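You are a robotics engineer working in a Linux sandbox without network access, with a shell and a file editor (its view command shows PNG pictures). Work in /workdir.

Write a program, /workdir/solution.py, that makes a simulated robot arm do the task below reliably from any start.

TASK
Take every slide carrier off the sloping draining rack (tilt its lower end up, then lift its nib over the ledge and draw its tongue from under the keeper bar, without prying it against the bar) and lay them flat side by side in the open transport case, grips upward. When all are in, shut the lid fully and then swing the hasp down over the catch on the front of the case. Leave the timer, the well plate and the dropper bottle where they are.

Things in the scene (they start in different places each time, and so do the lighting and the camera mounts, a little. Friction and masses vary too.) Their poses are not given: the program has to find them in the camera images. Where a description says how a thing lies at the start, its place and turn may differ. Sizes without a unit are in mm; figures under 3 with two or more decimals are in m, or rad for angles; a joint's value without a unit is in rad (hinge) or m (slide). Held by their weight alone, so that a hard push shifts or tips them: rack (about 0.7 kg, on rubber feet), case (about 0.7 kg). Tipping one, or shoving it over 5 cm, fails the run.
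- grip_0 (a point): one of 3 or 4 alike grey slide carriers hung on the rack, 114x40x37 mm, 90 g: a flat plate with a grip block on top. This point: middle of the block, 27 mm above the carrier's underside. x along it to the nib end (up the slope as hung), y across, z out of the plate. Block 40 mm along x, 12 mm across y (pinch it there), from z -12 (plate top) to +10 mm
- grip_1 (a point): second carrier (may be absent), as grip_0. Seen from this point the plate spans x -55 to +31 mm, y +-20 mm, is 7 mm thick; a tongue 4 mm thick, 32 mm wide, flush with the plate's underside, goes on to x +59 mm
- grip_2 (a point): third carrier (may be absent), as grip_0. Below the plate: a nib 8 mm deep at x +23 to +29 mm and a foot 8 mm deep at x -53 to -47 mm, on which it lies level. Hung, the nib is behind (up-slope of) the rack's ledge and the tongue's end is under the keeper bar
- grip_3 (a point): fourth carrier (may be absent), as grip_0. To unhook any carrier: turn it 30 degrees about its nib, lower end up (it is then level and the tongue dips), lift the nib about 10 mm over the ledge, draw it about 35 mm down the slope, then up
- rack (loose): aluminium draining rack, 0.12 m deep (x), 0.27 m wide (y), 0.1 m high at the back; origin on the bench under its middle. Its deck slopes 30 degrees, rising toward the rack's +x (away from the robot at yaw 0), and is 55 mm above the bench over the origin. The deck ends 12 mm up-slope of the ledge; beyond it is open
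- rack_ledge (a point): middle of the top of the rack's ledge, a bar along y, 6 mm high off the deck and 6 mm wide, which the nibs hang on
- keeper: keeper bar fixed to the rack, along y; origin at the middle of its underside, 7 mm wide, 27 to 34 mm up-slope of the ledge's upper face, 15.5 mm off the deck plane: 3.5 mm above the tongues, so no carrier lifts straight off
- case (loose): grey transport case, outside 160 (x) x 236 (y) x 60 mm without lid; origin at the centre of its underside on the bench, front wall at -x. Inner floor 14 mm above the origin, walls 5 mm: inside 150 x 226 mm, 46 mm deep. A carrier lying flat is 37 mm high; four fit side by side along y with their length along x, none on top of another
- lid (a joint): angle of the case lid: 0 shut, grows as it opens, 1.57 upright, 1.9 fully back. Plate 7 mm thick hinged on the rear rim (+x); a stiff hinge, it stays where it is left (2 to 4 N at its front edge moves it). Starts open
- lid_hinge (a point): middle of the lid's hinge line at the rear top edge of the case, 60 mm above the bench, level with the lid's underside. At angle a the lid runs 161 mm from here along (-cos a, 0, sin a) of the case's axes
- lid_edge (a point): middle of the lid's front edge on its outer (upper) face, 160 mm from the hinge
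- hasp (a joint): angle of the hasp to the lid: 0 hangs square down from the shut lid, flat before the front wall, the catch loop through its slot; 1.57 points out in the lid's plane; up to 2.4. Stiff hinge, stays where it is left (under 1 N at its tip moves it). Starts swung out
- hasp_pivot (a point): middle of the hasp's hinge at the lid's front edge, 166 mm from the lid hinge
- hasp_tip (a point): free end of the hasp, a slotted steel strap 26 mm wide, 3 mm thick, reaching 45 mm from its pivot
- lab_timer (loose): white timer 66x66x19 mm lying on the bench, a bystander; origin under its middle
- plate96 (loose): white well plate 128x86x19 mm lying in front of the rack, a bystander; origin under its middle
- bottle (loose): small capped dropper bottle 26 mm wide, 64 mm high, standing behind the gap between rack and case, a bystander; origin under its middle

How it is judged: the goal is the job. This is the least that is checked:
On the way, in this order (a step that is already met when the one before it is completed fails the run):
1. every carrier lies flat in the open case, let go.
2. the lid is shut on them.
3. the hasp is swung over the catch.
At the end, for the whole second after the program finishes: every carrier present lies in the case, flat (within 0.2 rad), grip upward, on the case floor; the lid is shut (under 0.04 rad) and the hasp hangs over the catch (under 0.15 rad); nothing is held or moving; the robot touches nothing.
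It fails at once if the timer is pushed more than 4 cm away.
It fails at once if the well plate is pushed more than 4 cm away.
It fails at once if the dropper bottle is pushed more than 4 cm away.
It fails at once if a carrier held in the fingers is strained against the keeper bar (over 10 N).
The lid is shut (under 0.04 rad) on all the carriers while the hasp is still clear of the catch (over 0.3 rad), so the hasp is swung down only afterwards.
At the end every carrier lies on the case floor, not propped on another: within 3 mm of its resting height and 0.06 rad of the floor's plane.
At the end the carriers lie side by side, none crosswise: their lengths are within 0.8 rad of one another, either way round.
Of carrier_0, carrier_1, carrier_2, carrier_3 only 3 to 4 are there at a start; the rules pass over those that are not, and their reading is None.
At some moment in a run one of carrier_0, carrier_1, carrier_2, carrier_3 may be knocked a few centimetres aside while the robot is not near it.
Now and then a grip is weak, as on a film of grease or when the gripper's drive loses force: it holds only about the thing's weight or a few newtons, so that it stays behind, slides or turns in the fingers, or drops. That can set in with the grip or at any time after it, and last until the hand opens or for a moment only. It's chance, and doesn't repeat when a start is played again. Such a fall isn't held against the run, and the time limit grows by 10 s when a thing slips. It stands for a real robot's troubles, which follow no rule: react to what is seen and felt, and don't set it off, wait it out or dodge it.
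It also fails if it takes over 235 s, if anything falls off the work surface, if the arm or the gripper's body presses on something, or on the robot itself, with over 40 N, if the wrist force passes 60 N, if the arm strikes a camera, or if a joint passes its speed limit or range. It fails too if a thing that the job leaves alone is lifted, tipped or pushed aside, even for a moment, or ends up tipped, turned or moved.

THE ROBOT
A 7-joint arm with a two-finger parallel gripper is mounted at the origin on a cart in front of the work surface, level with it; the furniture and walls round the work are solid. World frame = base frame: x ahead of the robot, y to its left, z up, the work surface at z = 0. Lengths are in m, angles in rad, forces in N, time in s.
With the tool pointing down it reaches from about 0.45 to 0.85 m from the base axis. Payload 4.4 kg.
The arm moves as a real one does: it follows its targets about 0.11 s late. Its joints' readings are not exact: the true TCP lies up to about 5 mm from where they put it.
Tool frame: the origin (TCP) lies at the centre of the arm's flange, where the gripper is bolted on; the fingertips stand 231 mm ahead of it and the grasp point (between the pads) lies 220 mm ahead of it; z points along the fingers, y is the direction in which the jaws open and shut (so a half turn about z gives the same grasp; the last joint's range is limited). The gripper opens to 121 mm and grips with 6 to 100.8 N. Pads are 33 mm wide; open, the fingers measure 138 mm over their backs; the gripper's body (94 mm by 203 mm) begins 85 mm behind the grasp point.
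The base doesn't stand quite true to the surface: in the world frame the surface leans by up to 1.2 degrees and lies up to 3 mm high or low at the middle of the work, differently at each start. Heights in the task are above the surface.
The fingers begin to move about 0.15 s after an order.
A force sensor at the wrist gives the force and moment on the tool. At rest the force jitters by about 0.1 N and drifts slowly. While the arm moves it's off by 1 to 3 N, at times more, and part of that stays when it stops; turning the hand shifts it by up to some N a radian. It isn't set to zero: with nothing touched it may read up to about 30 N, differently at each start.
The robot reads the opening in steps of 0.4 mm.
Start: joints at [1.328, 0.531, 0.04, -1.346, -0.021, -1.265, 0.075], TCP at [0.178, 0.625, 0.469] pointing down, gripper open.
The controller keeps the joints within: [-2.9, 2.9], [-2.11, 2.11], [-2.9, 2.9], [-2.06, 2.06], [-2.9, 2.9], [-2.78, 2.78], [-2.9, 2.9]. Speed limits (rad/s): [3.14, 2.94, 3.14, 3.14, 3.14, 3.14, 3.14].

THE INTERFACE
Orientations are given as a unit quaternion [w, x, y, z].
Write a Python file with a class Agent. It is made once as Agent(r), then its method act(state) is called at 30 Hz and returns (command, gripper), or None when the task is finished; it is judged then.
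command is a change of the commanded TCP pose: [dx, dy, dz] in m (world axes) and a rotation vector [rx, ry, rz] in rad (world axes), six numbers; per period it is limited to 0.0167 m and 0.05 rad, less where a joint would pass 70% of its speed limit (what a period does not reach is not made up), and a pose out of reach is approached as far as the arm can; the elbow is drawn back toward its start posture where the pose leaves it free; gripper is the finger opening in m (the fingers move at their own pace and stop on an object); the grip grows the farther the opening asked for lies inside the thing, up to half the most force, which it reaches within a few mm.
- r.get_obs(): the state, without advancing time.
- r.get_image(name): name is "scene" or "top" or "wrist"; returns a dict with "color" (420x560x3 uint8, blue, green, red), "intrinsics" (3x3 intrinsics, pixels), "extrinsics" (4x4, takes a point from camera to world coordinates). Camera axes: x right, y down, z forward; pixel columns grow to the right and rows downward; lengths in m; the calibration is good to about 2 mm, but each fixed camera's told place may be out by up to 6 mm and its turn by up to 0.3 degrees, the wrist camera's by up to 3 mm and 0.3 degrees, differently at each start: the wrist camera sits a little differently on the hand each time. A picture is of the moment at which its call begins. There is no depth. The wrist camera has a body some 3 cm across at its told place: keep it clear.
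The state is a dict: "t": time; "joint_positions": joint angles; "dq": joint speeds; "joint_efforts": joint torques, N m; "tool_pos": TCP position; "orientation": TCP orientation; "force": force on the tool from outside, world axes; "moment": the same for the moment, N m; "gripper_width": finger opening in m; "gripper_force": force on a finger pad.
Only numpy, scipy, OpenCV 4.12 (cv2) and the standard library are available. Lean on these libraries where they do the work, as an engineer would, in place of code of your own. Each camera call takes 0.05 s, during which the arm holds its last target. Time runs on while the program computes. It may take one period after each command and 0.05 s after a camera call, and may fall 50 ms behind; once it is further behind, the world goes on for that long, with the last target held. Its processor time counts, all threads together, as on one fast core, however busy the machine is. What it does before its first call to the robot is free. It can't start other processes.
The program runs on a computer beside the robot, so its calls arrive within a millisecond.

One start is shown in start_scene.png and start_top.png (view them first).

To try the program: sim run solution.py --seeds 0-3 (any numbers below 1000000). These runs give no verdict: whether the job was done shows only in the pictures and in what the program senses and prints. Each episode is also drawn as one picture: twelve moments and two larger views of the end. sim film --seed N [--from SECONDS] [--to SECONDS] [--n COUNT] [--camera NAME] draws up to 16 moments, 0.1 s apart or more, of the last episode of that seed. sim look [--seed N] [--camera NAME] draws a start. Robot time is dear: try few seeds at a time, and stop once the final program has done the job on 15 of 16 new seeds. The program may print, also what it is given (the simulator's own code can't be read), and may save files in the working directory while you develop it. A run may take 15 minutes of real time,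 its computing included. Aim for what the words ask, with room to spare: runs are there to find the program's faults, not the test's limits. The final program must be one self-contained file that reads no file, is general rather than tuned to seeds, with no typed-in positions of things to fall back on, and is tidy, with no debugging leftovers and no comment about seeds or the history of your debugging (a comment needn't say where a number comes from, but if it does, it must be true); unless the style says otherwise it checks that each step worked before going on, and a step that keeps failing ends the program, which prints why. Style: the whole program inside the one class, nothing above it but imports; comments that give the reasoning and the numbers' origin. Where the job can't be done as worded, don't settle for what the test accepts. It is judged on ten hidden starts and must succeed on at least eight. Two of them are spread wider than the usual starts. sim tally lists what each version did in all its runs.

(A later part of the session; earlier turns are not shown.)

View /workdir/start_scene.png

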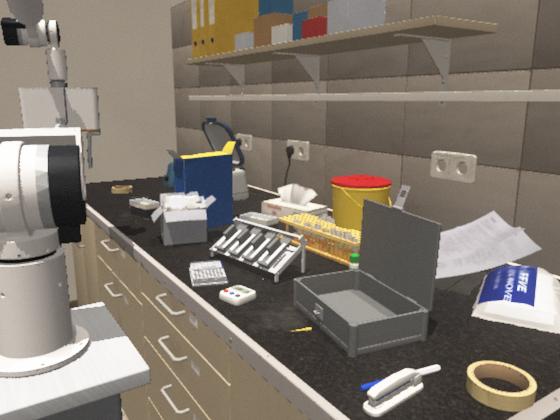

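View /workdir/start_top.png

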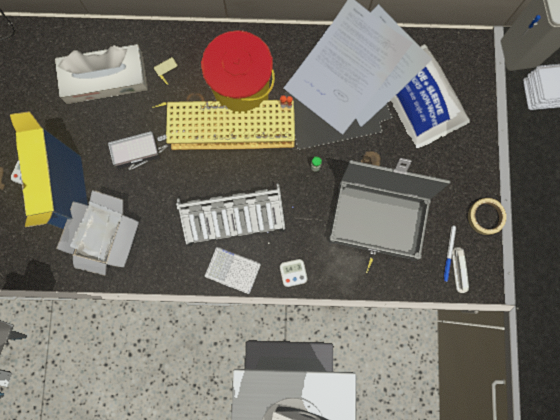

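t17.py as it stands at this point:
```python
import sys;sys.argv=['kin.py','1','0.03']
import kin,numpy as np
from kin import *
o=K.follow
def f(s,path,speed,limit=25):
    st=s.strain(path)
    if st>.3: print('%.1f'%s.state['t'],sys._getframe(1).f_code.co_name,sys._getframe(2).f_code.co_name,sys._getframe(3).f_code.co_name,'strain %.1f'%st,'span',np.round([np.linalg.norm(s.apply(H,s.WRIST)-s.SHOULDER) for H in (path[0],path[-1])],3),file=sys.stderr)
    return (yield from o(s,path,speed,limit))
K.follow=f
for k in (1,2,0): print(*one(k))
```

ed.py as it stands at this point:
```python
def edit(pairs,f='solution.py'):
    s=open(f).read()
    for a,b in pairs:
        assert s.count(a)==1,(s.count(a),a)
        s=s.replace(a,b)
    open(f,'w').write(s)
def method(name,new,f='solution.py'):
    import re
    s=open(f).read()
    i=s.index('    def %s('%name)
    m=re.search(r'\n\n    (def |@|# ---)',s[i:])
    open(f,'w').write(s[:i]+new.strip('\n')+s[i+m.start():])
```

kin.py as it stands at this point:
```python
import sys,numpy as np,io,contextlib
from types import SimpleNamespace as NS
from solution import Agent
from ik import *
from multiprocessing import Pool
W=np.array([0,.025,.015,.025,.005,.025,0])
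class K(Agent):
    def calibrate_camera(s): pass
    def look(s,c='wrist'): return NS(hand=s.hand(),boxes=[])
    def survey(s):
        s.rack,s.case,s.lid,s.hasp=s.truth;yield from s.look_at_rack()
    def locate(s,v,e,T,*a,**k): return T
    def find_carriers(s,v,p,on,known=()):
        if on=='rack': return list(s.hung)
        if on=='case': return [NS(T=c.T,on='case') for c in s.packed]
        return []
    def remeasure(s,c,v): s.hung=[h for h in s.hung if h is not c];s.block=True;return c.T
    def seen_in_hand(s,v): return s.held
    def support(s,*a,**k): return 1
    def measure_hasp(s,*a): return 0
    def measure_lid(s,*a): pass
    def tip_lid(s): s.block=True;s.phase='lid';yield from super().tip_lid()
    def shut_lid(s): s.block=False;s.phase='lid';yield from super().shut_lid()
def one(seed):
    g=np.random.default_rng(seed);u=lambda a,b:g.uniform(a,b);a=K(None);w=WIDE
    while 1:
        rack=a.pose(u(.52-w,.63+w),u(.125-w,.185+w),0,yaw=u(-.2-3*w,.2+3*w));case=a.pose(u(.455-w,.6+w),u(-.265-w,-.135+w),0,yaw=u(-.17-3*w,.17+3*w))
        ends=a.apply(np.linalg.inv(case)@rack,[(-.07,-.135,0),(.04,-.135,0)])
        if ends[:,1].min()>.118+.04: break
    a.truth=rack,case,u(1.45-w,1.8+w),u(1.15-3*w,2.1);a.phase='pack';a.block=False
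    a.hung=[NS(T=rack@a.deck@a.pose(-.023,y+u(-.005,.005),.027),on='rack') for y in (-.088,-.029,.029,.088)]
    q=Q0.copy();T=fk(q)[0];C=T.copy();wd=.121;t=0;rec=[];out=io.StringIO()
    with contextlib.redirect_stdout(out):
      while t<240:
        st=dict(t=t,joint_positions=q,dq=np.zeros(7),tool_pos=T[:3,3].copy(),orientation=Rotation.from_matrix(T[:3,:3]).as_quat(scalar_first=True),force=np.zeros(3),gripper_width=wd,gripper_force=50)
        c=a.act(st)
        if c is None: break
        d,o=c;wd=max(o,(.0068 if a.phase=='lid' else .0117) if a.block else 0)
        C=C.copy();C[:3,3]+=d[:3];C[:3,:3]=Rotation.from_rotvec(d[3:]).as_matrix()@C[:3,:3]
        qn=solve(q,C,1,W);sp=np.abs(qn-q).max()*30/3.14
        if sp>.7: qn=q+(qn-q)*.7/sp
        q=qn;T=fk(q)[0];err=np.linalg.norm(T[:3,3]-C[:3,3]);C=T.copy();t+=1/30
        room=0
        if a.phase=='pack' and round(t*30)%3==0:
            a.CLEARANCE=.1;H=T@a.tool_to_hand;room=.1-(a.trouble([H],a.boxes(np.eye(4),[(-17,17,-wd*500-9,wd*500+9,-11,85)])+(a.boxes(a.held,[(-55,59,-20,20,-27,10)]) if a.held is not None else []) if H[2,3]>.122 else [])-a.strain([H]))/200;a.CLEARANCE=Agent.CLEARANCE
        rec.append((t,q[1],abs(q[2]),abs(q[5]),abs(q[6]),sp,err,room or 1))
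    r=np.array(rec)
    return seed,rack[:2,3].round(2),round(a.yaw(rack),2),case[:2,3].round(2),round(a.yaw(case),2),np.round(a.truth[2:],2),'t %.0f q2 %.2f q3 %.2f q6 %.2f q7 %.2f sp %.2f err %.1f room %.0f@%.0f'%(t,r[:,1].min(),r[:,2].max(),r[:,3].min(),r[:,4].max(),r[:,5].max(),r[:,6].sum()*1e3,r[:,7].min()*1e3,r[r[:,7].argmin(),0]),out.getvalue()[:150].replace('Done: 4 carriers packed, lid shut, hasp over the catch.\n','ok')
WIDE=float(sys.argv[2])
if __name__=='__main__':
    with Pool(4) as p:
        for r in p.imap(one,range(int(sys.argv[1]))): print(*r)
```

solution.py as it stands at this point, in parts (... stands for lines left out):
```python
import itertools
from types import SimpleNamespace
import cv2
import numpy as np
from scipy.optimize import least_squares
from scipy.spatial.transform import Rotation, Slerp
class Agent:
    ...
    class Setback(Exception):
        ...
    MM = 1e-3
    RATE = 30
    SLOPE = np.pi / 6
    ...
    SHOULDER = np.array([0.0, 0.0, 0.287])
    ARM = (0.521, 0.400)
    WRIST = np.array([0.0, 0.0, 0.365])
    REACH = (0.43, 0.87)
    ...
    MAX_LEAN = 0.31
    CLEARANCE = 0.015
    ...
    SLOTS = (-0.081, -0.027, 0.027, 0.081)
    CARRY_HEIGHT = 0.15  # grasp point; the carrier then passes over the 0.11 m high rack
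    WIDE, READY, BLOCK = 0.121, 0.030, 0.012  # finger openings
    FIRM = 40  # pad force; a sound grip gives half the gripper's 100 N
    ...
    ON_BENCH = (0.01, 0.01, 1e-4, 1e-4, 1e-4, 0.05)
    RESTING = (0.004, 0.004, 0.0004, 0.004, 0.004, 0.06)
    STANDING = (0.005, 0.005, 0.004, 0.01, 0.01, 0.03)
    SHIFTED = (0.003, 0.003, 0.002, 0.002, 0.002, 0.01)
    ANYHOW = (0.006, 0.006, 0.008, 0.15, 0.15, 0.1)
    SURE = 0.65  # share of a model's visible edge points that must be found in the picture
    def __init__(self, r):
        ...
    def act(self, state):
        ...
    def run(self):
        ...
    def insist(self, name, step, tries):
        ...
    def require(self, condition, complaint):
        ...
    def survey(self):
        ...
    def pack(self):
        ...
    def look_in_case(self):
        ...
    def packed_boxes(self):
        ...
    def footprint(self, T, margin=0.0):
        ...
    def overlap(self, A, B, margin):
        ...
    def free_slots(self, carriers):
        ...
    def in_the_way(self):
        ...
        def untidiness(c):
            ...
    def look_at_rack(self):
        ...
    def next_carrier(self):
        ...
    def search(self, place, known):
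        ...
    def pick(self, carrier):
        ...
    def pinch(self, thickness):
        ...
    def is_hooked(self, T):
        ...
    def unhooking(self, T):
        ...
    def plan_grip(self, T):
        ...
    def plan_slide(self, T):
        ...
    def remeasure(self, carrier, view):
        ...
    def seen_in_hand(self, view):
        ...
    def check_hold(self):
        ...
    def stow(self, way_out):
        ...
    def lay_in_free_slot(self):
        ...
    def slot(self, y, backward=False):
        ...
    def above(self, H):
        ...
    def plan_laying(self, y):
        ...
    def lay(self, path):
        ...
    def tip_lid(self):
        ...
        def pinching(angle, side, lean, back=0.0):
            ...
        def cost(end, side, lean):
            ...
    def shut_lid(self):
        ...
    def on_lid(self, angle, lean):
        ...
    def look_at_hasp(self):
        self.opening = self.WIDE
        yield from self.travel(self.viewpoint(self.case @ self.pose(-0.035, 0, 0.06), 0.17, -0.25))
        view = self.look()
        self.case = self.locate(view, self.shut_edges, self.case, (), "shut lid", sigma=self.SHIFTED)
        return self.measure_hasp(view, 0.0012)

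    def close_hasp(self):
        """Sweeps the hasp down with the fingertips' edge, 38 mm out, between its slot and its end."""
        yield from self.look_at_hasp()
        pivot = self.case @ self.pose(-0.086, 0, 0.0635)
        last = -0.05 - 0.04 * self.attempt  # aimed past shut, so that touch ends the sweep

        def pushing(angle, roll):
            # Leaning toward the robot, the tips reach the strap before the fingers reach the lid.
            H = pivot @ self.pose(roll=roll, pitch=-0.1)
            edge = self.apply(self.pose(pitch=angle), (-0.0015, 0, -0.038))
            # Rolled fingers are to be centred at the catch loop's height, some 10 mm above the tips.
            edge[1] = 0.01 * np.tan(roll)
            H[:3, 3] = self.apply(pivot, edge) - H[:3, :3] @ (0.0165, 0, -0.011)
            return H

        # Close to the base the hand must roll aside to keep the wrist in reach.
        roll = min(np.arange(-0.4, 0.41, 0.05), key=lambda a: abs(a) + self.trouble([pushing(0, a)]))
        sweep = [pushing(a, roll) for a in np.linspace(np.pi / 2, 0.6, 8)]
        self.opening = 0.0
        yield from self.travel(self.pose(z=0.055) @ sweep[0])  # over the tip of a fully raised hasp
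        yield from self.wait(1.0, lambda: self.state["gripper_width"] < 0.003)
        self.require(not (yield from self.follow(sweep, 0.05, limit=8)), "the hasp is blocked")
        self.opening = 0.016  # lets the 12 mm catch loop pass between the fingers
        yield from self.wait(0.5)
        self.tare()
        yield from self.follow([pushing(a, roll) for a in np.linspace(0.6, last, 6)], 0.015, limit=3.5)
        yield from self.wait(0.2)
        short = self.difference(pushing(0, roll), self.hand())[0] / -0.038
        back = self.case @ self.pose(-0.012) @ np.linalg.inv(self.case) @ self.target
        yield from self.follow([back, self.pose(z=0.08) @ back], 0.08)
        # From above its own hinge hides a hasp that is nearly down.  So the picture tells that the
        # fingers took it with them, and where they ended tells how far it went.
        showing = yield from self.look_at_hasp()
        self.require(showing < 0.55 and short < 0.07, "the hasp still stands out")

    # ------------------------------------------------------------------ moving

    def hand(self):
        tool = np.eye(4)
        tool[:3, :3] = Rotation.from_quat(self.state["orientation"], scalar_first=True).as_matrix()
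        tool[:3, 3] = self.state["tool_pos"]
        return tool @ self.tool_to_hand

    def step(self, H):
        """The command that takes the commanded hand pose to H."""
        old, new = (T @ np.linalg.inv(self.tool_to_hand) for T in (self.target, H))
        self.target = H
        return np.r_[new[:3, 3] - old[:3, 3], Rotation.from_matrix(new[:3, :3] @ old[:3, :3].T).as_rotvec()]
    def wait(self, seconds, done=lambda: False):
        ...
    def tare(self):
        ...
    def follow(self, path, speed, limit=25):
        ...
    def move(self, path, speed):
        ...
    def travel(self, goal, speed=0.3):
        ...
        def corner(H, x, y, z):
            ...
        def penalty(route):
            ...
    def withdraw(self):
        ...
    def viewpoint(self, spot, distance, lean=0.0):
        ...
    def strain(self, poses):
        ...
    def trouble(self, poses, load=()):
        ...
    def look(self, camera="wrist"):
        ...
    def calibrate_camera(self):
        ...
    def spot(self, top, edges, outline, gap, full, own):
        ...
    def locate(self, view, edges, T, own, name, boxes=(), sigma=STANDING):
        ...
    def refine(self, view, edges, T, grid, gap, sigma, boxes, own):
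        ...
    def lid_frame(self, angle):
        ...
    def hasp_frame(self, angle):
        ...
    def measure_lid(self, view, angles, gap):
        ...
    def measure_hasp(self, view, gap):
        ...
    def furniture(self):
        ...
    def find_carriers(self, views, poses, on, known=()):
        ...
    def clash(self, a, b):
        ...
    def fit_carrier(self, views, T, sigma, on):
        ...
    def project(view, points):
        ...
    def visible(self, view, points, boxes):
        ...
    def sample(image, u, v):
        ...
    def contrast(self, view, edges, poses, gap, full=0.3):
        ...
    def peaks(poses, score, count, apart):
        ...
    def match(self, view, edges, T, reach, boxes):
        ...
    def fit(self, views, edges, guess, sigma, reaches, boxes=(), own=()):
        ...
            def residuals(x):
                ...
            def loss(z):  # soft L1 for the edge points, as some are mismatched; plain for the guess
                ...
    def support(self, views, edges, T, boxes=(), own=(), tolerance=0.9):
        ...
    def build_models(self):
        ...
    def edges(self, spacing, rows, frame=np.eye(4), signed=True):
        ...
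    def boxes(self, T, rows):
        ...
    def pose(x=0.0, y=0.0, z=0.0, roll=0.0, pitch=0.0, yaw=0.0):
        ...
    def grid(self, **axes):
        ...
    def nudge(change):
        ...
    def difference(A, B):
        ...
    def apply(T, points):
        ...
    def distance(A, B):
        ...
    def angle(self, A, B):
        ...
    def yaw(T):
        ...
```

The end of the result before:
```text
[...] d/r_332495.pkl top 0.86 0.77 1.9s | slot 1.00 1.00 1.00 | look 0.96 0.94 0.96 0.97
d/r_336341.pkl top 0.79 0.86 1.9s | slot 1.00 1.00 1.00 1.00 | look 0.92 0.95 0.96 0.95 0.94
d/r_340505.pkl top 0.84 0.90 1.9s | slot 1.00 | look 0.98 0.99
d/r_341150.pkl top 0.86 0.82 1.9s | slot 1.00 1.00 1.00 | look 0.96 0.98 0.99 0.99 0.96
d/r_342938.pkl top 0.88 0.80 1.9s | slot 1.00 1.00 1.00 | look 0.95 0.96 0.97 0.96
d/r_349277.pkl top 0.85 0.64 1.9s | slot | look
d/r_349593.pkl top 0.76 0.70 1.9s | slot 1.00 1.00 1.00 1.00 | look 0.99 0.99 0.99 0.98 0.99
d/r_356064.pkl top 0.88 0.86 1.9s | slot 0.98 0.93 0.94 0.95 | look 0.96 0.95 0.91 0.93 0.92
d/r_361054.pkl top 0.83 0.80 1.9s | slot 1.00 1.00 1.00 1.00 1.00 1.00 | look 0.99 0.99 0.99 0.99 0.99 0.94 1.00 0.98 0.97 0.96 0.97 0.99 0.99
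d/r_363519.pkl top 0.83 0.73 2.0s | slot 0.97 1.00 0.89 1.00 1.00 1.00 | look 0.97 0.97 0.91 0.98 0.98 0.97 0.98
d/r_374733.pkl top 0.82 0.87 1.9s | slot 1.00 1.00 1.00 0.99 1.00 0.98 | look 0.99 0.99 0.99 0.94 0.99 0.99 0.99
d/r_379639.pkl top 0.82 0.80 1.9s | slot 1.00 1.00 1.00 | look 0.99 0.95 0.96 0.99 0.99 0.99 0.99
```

```bash
cd /workdir && sed -e 's/if ends\[:,1\].min()>.118+.04: break/if .118+.018<ends[:,1].min()<.118+.07: break/' -e 's/u(.125-w,.185+w)/u(.09-w,.22+w)/' -e "s/def remeasure(s,c,v): /def remeasure(s,c,v): s.slides.append(round(1e3*s.plan_slide(c.T)));/" -e "s/a.phase='pack';/a.phase='pack';a.slides=[];/" -e "s/return seed,rack/return seed,'gap %.0f'%(ends[:,1].min()*1e3-118),a.slides,rack/" kin.py > kin2.py && python3 kin2.py 40 0.02 2>&1 | cut -c1-260
```

```text
0 gap 61 [0, 0, 0, 0] [0.59 0.19] 0.02 [ 0.61 -0.15] -0.23 [1.76 1.12] t 118 q2 0.20 q3 0.45 q6 0.32 q7 1.77 sp 0.44 err 0.0 room 14@78 ok
1 gap 40 [0, 0, 0, 38] [0.62 0.14] 0.03 [ 0.44 -0.16] 0.02 [1.56 1.89] t 130 q2 0.23 q3 0.82 q6 0.36 q7 1.67 sp 0.52 err 0.0 room 13@69 ok
2 gap 36 [0, 0, 0, 38] [0.54 0.12] 0.16 [ 0.45 -0.18] 0.11 [1.5  1.15] t 131 q2 0.12 q3 0.71 q6 0.39 q7 1.58 sp 0.54 err 0.0 room 3@73 ok
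3 gap 55 [0, 0, 0, 15] [0.57 0.1 ] 0.12 [ 0.46 -0.22] 0.01 [1.6  1.68] t 129 q2 0.16 q3 0.73 q6 0.33 q7 1.50 sp 0.39 err 0.0 room 13@71 ok
4 gap 50 [0, 0, 0, 22] [0.56 0.2 ] 0.25 [ 0.5  -0.12] 0.2 [1.5 1.7] t 130 q2 0.17 q3 0.62 q6 0.32 q7 1.38 sp 0.29 err 0.0 room 13@96 ok
5 gap 69 [0, 0, 0, 0] [0.61 0.07] 0.0 [ 0.52 -0.25] -0.08 [1.74 1.41] t 120 q2 0.12 q3 0.58 q6 0.32 q7 1.30 sp 0.39 err 0.0 room 16@86 ok
6 gap 63 [0, 0, 0, 0] [0.65 0.12] 0.21 [ 0.5  -0.23] 0.18 [1.46 1.97] t 128 q2 0.23 q3 0.73 q6 0.42 q7 1.25 sp 0.52 err 0.0 room 12@26 ok
7 gap 34 [0, 0, 0, 38] [0.57 0.11] -0.25 [ 0.47 -0.17] -0.14 [1.57 1.09] t 125 q2 0.15 q3 0.84 q6 0.31 q7 1.52 sp 0.43 err 0.0 room 15@24 ok
8 gap 27 [0, 0, 0, 0] [0.5 0.1] -0.05 [ 0.51 -0.18] -0.02 [1.67 1.32] t 119 q2 0.17 q3 0.75 q6 0.40 q7 1.27 sp 0.54 err 0.0 room 14@85 ok
9 gap 54 [0, 0, 0, 0] [0.54 0.2 ] -0.11 [ 0.58 -0.12] 0.22 [1.77 2.01] t 119 q2 0.23 q3 0.77 q6 0.29 q7 1.27 sp 0.50 err 0.0 room 14@16 ok
10 gap 60 [0, 0, 0, 22] [0.64 0.11] 0.17 [ 0.46 -0.2 ] -0.17 [1.7  1.94] t 123 q2 0.20 q3 0.67 q6 0.39 q7 1.43 sp 0.30 err 0.0 room 18@65 ok
11 gap 49 [0, 0, 0, 0] [0.51 0.09] 0.23 [ 0.55 -0.22] 0.01 [1.69 1.37] t 119 q2 0.16 q3 0.64 q6 0.50 q7 1.27 sp 0.51 err 0.0 room 15@45 ok
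12 gap 55 [0, 0, 0, 22] [0.52 0.11] -0.04 [ 0.52 -0.21] 0.2 [1.53 1.28] t 127 q2 0.17 q3 0.75 q6 0.35 q7 1.20 sp 0.49 err 0.0 room 12@26 ok
13 gap 50 [0, 0, 0, 15] [0.59 0.07] 0.21 [ 0.62 -0.24] 0.14 [1.46 1.53] t 120 q2 0.14 q3 0.43 q6 0.36 q7 1.04 sp 0.33 err 0.0 room 12@88 ok
14 gap 48 [0, 0, 0, 15] [0.62 0.13] 0.11 [ 0.59 -0.18] 0.02 [1.73 1.81] t 117 q2 0.25 q3 0.43 q6 0.35 q7 1.35 sp 0.41 err 0.0 room 18@63 ok
15 gap 21 [0, 0, 0, 0] [0.61 0.13] -0.02 [ 0.62 -0.15] 0.16 [1.65 2.04] t 116 q2 0.16 q3 0.46 q6 0.32 q7 1.26 sp 0.44 err 0.0 room 15@63 ok
16 gap 42 [0, 0, 0, 22] [0.56 0.12] 0.24 [ 0.49 -0.19] -0.04 [1.48 1.48] t 124 q2 0.15 q3 0.72 q6 0.37 q7 1.34 sp 0.41 err 0.0 room 12@25 ok
17 gap 31 [0, 0, 0, 0] [0.5 0.1] -0.17 [ 0.52 -0.19] -0.02 [1.79 1.91] t 120 q2 0.17 q3 0.76 q6 0.35 q7 1.34 sp 0.56 err 0.0 room 13@80 ok
18 gap 51 [0, 0, 0, 22] [0.56 0.19] -0.11 [ 0.45 -0.12] 0.03 [1.68 1.67] t 131 q2 0.16 q3 0.91 q6 0.31 q7 1.71 sp 0.42 err 0.0 room 15@70 ok
19 gap 34 [0, 0, 0, 0] [0.62 0.16] -0.1 [ 0.6  -0.13] -0.03 [1.59 1.71] t 116 q2 0.20 q3 0.46 q6 0.32 q7 1.40 sp 0.33 err 0.0 room 12@23 ok
20 gap 56 [0, 0, 0, 15] [0.61 0.17] -0.02 [ 0.49 -0.13] -0.19 [1.49 1.47] t 125 q2 0.19 q3 1.47 q6 0.32 q7 1.73 sp 1.29 err 11.8 room 12@91 ok
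21 gap 49 [0, 0, 0, 0] [0.62 0.17] 0.11 [ 0.45 -0.18] 0.22 [1.6 1.2] t 137 q2 0.11 q3 0.79 q6 0.36 q7 1.63 sp 0.50 err 0.0 room 13@101 ok
22 gap 46 [0, 0, 0, 0] [0.55 0.1 ] -0.21 [ 0.56 -0.21] 0.22 [1.76 1.94] t 122 q2 0.15 q3 0.74 q6 0.29 q7 1.35 sp 0.52 err 0.0 room 14@40 ok
23 gap 66 [0, 0, 0, 0] [0.6  0.18] -0.19 [ 0.46 -0.17] 0.16 [1.51 1.31] t 140 q2 0.09 q3 0.76 q6 0.32 q7 1.54 sp 0.55 err 0.0 room 13@104 ok
24 gap 68 [0, 0, 0, 0] [0.53 0.21] 0.0 [ 0.47 -0.13] 0.14 [1.55 1.43] t 129 q2 0.20 q3 0.72 q6 0.30 q7 1.51 sp 0.52 err 0.0 room 12@94 ok
25 gap 61 [0, 0, 0, 0] [0.65 0.2 ] -0.2 [ 0.48 -0.15] 0.19 [1.57 1.88] t 130 q2 0.25 q3 0.68 q6 0.37 q7 1.52 sp 0.53 err 0.0 room 14@95 ok
26 gap 47 [0, 0, 0, 22] [0.6 0.1] 0.03 [ 0.47 -0.2 ] -0.07 [1.81 1.61] t 123 q2 0.15 q3 0.66 q6 0.32 q7 1.41 sp 0.33 err 0.0 room 17@65 ok
27 gap 45 [0, 0, 0, 0] [0.5 0.1] -0.11 [ 0.61 -0.22] -0.15 [1.77 2.01] t 121 q2 0.21 q3 0.77 q6 0.38 q7 2.44 sp 0.56 err 0.0 room 12@38 ok
28 gap 57 [0, 0, 0, 15] [0.59 0.07] -0.18 [ 0.5  -0.25] 0.05 [1.46 1.83] t 127 q2 0.15 q3 0.64 q6 0.32 q7 1.21 sp 0.51 err 0.0 room 12@26 ok
29 gap 22 [0, 0, 0, 0] [0.56 0.13] -0.25 [ 0.48 -0.15] 0.05 [1.81 1.96] t 120 q2 0.15 q3 0.73 q6 0.29 q7 1.44 sp 0.48 err 0.0 room 15@58 ok
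30 gap 34 [0, 0, 0, 0] [0.54 0.14] -0.21 [ 0.54 -0.15] 0.17 [1.56 1.2 ] t 123 q2 0.15 q3 0.78 q6 0.29 q7 1.11 sp 0.48 err 0.0 room 12@90 ok
31 gap 19 [0, 0, 0, 45] [0.51 0.1 ] 0.25 [ 0.49 -0.18] 0.22 [1.7 1.3] t 124 q2 0.18 q3 0.65 q6 0.50 q7 1.44 sp 0.51 err 0.0 room 11@81 ok
32 gap 63 [0, 0, 0, 0] [0.52 0.17] -0.06 [ 0.49 -0.17] 0.22 [1.81 1.77] t 124 q2 0.16 q3 0.74 q6 0.29 q7 1.47 sp 0.52 err 0.0 room 15@13 ok
33 gap 24 [0, 0, 0, 45] [0.58 0.14] -0.05 [ 0.45 -0.13] -0.09 [1.79 1.5 ] t 125 q2 0.16 q3 1.56 q6 0.32 q7 1.93 sp 1.67 err 66.6 room 14@82 ok
34 gap 55 [0, 0, 0, 0] [0.58 0.1 ] -0.09 [ 0.5  -0.24] 0.23 [1.61 1.12] t 129 q2 0.17 q3 0.66 q6 0.32 q7 1.26 sp 0.54 err 0.0 room 14@96 ok
35 gap 48 [0, 0, 0, 15] [0.59 0.09] 0.09 [ 0.46 -0.22] -0.08 [1.76 1.35] t 123 q2 0.13 q3 0.69 q6 0.32 q7 1.41 sp 0.35 err 0.0 room 13@46 ok
36 gap 42 [0, 0, 0, 15] [0.53 0.14] 0.2 [ 0.51 -0.17] 0.01 [1.64 1.97] t 121 q2 0.18 q3 0.72 q6 0.40 q7 1.27 sp 0.50 err 0.0 room 14@65 ok
37 gap 67 [0, 0, 0, 15] [0.54 0.09] 0.11 [ 0.47 -0.24] 0.09 [1.46 1.4 ] t 129 q2 0.19 q3 0.67 q6 0.39 q7 1.42 sp 0.52 err 0.0 room 11@25 ok
38 gap 57 [0, 0, 0, 0] [0.51 0.2 ] -0.04 [ 0.53 -0.13] -0.22 [1.54 1.84] t 123 q2 0.16 q3 0.76 q6 0.30 q7 1.43 sp 0.51 err 0.0 room 13@17 ok
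39 gap 31 [0, 0, 0, 0] [0.53 0.11] -0.14 [ 0.52 -0.19] 0.22 [1.74 1.21] t 122 q2 0.15 q3 0.74 q6 0.31 q7 1.27 sp 0.51 err 0.0 room 13@47 ok
```

```bash
cd /workdir && cat > t17.py <<'E'
import sys;sys.argv=['kin.py','1','0.02']
import kin2,numpy as np
from kin2 import *
o=K.follow
def f(s,path,speed,limit=25):
    st=s.strain(path);q=s.state['joint_positions'];t0=s.target
    r=yield from o(s,path,speed,limit)
    q2=s.state['joint_positions']
    if st>.3 or abs(q2[2])>1: print('%.1f'%s.state['t'],sys._getframe(1).f_code.co_name,sys._getframe(2).f_code.co_name,sys._getframe(3).f_code.co_name,'strain %.1f'%st,[np.round(H[:3,3],2).tolist() for H in [t0]+list(path)][:4],q.round(1),q2.round(1),file=sys.stderr)
    return r
K.follow=f
for k in (20,33): print(*one(k))
E
python3 t17.py 2>&1 | cut -c1-260
```

```text
97.6 move travel tip_lid strain 0.7 [[0.5, 0.18, 0.2], [0.5, 0.18, 0.34], [0.55, -0.19, 0.34], [0.55, -0.19, 0.26]] [ 0.7  0.3 -0.3 -1.9 -0.  -0.8  0.5] [ 0.   0.5 -0.4 -1.5  0.2 -1.1  1.3]
116.4 move travel close_hasp strain 2.1 [[0.41, -0.11, 0.24], [0.41, -0.11, 0.24], [0.35, -0.1, 0.13]] [ 0.   0.3 -0.2 -1.8  0.1 -1.2 -0.1] [ 0.1  0.5 -0.8 -2.1  0.9 -1.  -1.2]
118.6 close_hasp insist run strain 4.5 [[0.35, -0.1, 0.13], [0.35, -0.1, 0.07], [0.35, -0.1, 0.07], [0.35, -0.1, 0.06]] [ 0.1  0.5 -0.8 -2.1  0.9 -1.  -1.2] [ 0.1  1.  -1.2 -2.   1.3 -1.3 -1.6]
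121.1 close_hasp insist run strain 3.8 [[0.37, -0.1, 0.04], [0.37, -0.1, 0.04], [0.37, -0.11, 0.04], [0.37, -0.11, 0.04]] [ 0.1  0.9 -1.  -2.1  1.3 -1.2 -1.5] [-0.   0.7 -0.7 -2.   1.1 -0.9 -1.4]
122.8 close_hasp insist run strain 3.0 [[0.39, -0.11, 0.03], [0.38, -0.11, 0.03], [0.38, -0.11, 0.11]] [-0.   0.7 -0.7 -2.   1.1 -0.9 -1.3] [ 0.   0.6 -0.8 -2.   0.9 -1.  -1.1]
95.3 move travel tip_lid strain 1.0 [[0.48, 0.15, 0.2], [0.48, 0.15, 0.34], [0.57, -0.19, 0.34], [0.57, -0.19, 0.26]] [ 0.6  0.3 -0.2 -1.9 -0.  -0.8  0.5] [-0.2  0.7 -0.3 -1.2  0.2 -1.6  1.3]
113.4 move travel look_at_hasp strain 0.6 [[0.41, -0.12, 0.12], [0.37, -0.12, 0.24]] [ 0.1  0.4 -0.4 -2.   0.2 -0.8 -0.3] [ 0.1  0.2 -0.4 -1.9  0.1 -1.1 -0.2]
115.5 move travel close_hasp strain 4.1 [[0.37, -0.12, 0.24], [0.37, -0.12, 0.24], [0.31, -0.11, 0.13]] [ 0.1  0.2 -0.4 -1.9  0.1 -1.1 -0.2] [ 0.1  0.9 -1.3 -2.1  1.1 -1.4 -1.6]
117.7 close_hasp insist run strain 6.0 [[0.31, -0.11, 0.13], [0.31, -0.11, 0.07], [0.31, -0.11, 0.07], [0.31, -0.11, 0.06]] [ 0.1  0.9 -1.3 -2.1  1.1 -1.4 -1.6] [ 0.2  1.  -1.2 -2.   1.4 -1.3 -1.8]
120.2 close_hasp insist run strain 5.4 [[0.32, -0.11, 0.04], [0.32, -0.11, 0.04], [0.33, -0.11, 0.04], [0.33, -0.11, 0.04]] [ 0.2  0.9 -1.1 -2.1  1.3 -1.2 -1.8] [ 0.1  0.7 -0.8 -2.   1.1 -0.9 -1.6]
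121.9 close_hasp insist run strain 4.7 [[0.35, -0.12, 0.03], [0.33, -0.11, 0.03], [0.33, -0.11, 0.11]] [ 0.   0.7 -0.7 -2.   1.1 -0.9 -1.6] [ 0.1  0.6 -0.8 -2.   0.9 -1.  -1.3]
124.0 move travel look_at_hasp strain 0.6 [[0.33, -0.11, 0.11], [0.37, -0.12, 0.24], [0.37, -0.12, 0.24]] [ 0.1  0.6 -0.8 -2.   0.9 -1.  -1.3] [ 0.5  0.5 -0.9 -1.7  0.3 -1.2 -0.5]
125.2 move travel look_at_hasp strain 0.6 [[0.43, -0.1, 0.24], [0.37, -0.12, 0.24]] [ 0.5  0.5 -0.9 -1.7  0.3 -1.2 -0.5] [ 0.4  0.4 -0.8 -1.8  0.3 -1.2 -0.4]
20 gap 56 [0, 0, 0, 15] [0.61 0.17] -0.02 [ 0.49 -0.13] -0.19 [1.49 1.47] t 125 q2 0.19 q3 1.47 q6 0.32 q7 1.73 sp 1.29 err 11.8 room 12@91 ok
33 gap 24 [0, 0, 0, 45] [0.58 0.14] -0.05 [ 0.45 -0.13] -0.09 [1.79 1.5 ] t 125 q2 0.16 q3 1.56 q6 0.32 q7 1.93 sp 1.67 err 66.6 room 14@82 ok
```

```bash
cd /workdir && python3 - <<'E'
from ed import *
method('close_hasp','''
    def close_hasp(self):
        """Sweeps the hasp down with the fingertips' edge, 38 mm out, between its slot and its end."""
        yield from self.look_at_hasp()
        pivot = self.case @ self.pose(-0.086, 0, 0.0635)
        last = -0.05 - 0.04 * self.attempt  # aimed past shut, so that touch ends the sweep

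        def pushing(angle, roll, lean):
            # It ends leaning toward the robot, so the tips reach the strap before the fingers reach the lid.
            H = pivot @ self.pose(roll=roll, pitch=np.interp(angle, (0.3, 0.8), (-0.1, lean)))
            edge = self.apply(self.pose(pitch=angle), (-0.0015, 0, -0.038))
            # Rolled fingers are to be centred at the catch loop's height, some 10 mm above the tips.
            edge[1] = 0.01 * np.tan(roll)
            H[:3, 3] = self.apply(pivot, edge) - H[:3, :3] @ (0.0165, 0, -0.011)
            return H

        def cost(roll, lean):
            return abs(roll) + 0.5 * lean + self.trouble([pushing(a, roll, lean) for a in (1.5, 0.8, 0.55, 0.3, 0)])

        def sweep(start, end):
            return [pushing(a, *stance) for a in np.linspace(start, end, 12)]

        # Close to the base the hand must roll aside and lean outward to keep the wrist in reach.
        stance = min(itertools.product(np.arange(-0.4, 0.41, 0.05), (-0.1, 0.05, 0.2)), key=lambda s: cost(*s))
        self.opening = 0.0
        yield from self.travel(self.pose(z=0.025) @ pushing(2.4, *stance))  # over a fully raised hasp
        yield from self.wait(1.0, lambda: self.state["gripper_width"] < 0.003)
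        self.require(not (yield from self.follow(sweep(2.4, 0.6), 0.05, limit=8)), "the hasp is blocked")
        self.opening = 0.016  # lets the 12 mm catch loop pass between the fingers
        yield from self.wait(0.4)
        self.require(not (yield from self.follow(sweep(0.6, 0.3), 0.02, limit=8)), "the hasp is blocked")
        yield from self.wait(0.2)
        self.tare()
        yield from self.follow(sweep(0.3, last), 0.015, limit=3.5)
        yield from self.wait(0.2)
        short = self.difference(pushing(0, *stance), self.hand())[0] / -0.038
        back = self.case @ self.pose(-0.012) @ np.linalg.inv(self.case) @ self.target
        yield from self.follow([back, self.pose(z=0.08) @ back], 0.08)
        # From above its own hinge hides a hasp that is nearly down.  So the picture tells that the
        # fingers took it with them, and where they ended tells how far it went.
        showing = yield from self.look_at_hasp()
        self.require(showing < 0.55 and short < 0.07, "the hasp still stands out")
''')
E
python3 t17.py 2>&1 | cut -c1-200; python3 kin2.py 40 0.02 > d/k2.txt 2>&1;  python3 kin.py 40 0.03 > d/k.txt 2>&1; cat d/k.txt d/k2.txt | grep -v "err 0.0" | cut -c1-200; cat d/k.txt d/k2.txt | grep -vc "ok$";  cat d/k.txt d/k2.txt | sed 's/.* room \(-*[0-9]*\)@.*/\1/' | sort -n | head -5 | tr '\n' ' '
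```

```text
97.6 move travel tip_lid strain 0.7 [[0.5, 0.18, 0.2], [0.5, 0.18, 0.34], [0.55, -0.19, 0.34], [0.55, -0.19, 0.26]] [ 0.7  0.3 -0.3 -1.9 -0.  -0.8  0.5] [ 0.   0.5 -0.4 -1.5  0.2 -1.1  1.3]
118.4 close_hasp insist run strain 0.9 [[0.37, -0.1, 0.13], [0.37, -0.1, 0.1], [0.36, -0.1, 0.1], [0.36, -0.1, 0.09]] [-0.3  0.4 -0.2 -2.   0.5 -1.  -0.6] [-0.1  0.6 -0.6 -2.1  0.9 -0.9 -1.1]
119.7 close_hasp insist run strain 3.1 [[0.37, -0.11, 0.04], [0.37, -0.11, 0.04], [0.37, -0.11, 0.04], [0.37, -0.11, 0.04]] [-0.1  0.6 -0.6 -2.1  0.9 -0.9 -1.1] [ 0.   0.8 -0.9 -2.1  1.2 -1.1 -1.5]
121.1 close_hasp insist run strain 3.1 [[0.38, -0.11, 0.04], [0.38, -0.11, 0.04], [0.38, -0.11, 0.04], [0.38, -0.11, 0.04]] [ 0.   0.8 -0.9 -2.1  1.2 -1.1 -1.5] [-0.1  0.7 -0.7 -2.   1.1 -1.  -1.4]
122.8 close_hasp insist run strain 3.0 [[0.39, -0.11, 0.03], [0.38, -0.11, 0.03], [0.38, -0.11, 0.11]] [-0.1  0.7 -0.7 -2.   1.1 -0.9 -1.3] [ 0.   0.6 -0.8 -2.   0.9 -1.1 -1.2]
95.3 move travel tip_lid strain 1.0 [[0.48, 0.15, 0.2], [0.48, 0.15, 0.34], [0.57, -0.19, 0.34], [0.57, -0.19, 0.26]] [ 0.6  0.3 -0.2 -1.9 -0.  -0.8  0.5] [-0.2  0.7 -0.3 -1.2  0.2 -1.6  1.3]
113.4 move travel look_at_hasp strain 0.6 [[0.41, -0.12, 0.12], [0.37, -0.12, 0.24]] [ 0.1  0.4 -0.4 -2.   0.2 -0.8 -0.3] [ 0.1  0.2 -0.4 -1.9  0.1 -1.1 -0.2]
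117.5 close_hasp insist run strain 2.8 [[0.32, -0.11, 0.13], [0.32, -0.11, 0.1], [0.32, -0.11, 0.1], [0.31, -0.11, 0.09]] [-0.3  0.4 -0.4 -2.1  0.5 -1.  -0.8] [ 0.   0.8 -0.9 -2.1  1.1 -1.1 -1.5]
118.8 close_hasp insist run strain 4.8 [[0.32, -0.11, 0.04], [0.32, -0.11, 0.04], [0.32, -0.11, 0.04], [0.33, -0.11, 0.04]] [ 0.   0.8 -0.9 -2.1  1.1 -1.1 -1.5] [ 0.1  1.3 -1.4 -2.1  1.4 -1.7 -1.9]
120.2 close_hasp insist run strain 4.8 [[0.33, -0.11, 0.04], [0.33, -0.11, 0.04], [0.33, -0.11, 0.04], [0.33, -0.11, 0.04]] [ 0.1  1.3 -1.4 -2.1  1.4 -1.7 -1.9] [ 0.1  1.  -1.  -2.   1.3 -1.2 -1.7]
121.9 close_hasp insist run strain 4.7 [[0.35, -0.12, 0.03], [0.33, -0.11, 0.03], [0.33, -0.11, 0.11]] [ 0.1  0.9 -1.  -2.   1.2 -1.2 -1.7] [ 0.1  0.8 -1.1 -2.   1.  -1.2 -1.5]
124.0 move travel look_at_hasp strain 0.6 [[0.33, -0.11, 0.11], [0.37, -0.12, 0.24], [0.37, -0.12, 0.24]] [ 0.1  0.8 -1.1 -2.   1.  -1.2 -1.5] [ 0.5  0.6 -1.1 -1.8  0.5 -1.2 -0.6]
124.6 move travel look_at_hasp strain 0.6 [[0.39, -0.11, 0.24], [0.37, -0.12, 0.24]] [ 0.5  0.6 -1.1 -1.8  0.5 -1.2 -0.6] [ 0.5  0.5 -1.  -1.8  0.4 -1.2 -0.5]
20 gap 56 [0, 0, 0, 15] [0.61 0.17] -0.02 [ 0.49 -0.13] -0.19 [1.49 1.47] t 125 q2 0.19 q3 0.88 q6 0.32 q7 1.45 sp 0.46 err 0.0 room 12@91 ok
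33 gap 24 [0, 0, 0, 45] [0.58 0.14] -0.05 [ 0.45 -0.13] -0.09 [1.79 1.5 ] t 125 q2 0.16 q3 1.46 q6 0.32 q7 1.90 sp 1.84 err 22.8 room 14@82 ok
33 gap 24 [0, 0, 0, 45] [0.58 0.14] -0.05 [ 0.45 -0.13] -0.09 [1.79 1.5 ] t 125 q2 0.16 q3 1.46 q6 0.32 q7 1.90 sp 1.84 err 22.8 room 14@82 ok
0
1 3 4 9 9
```

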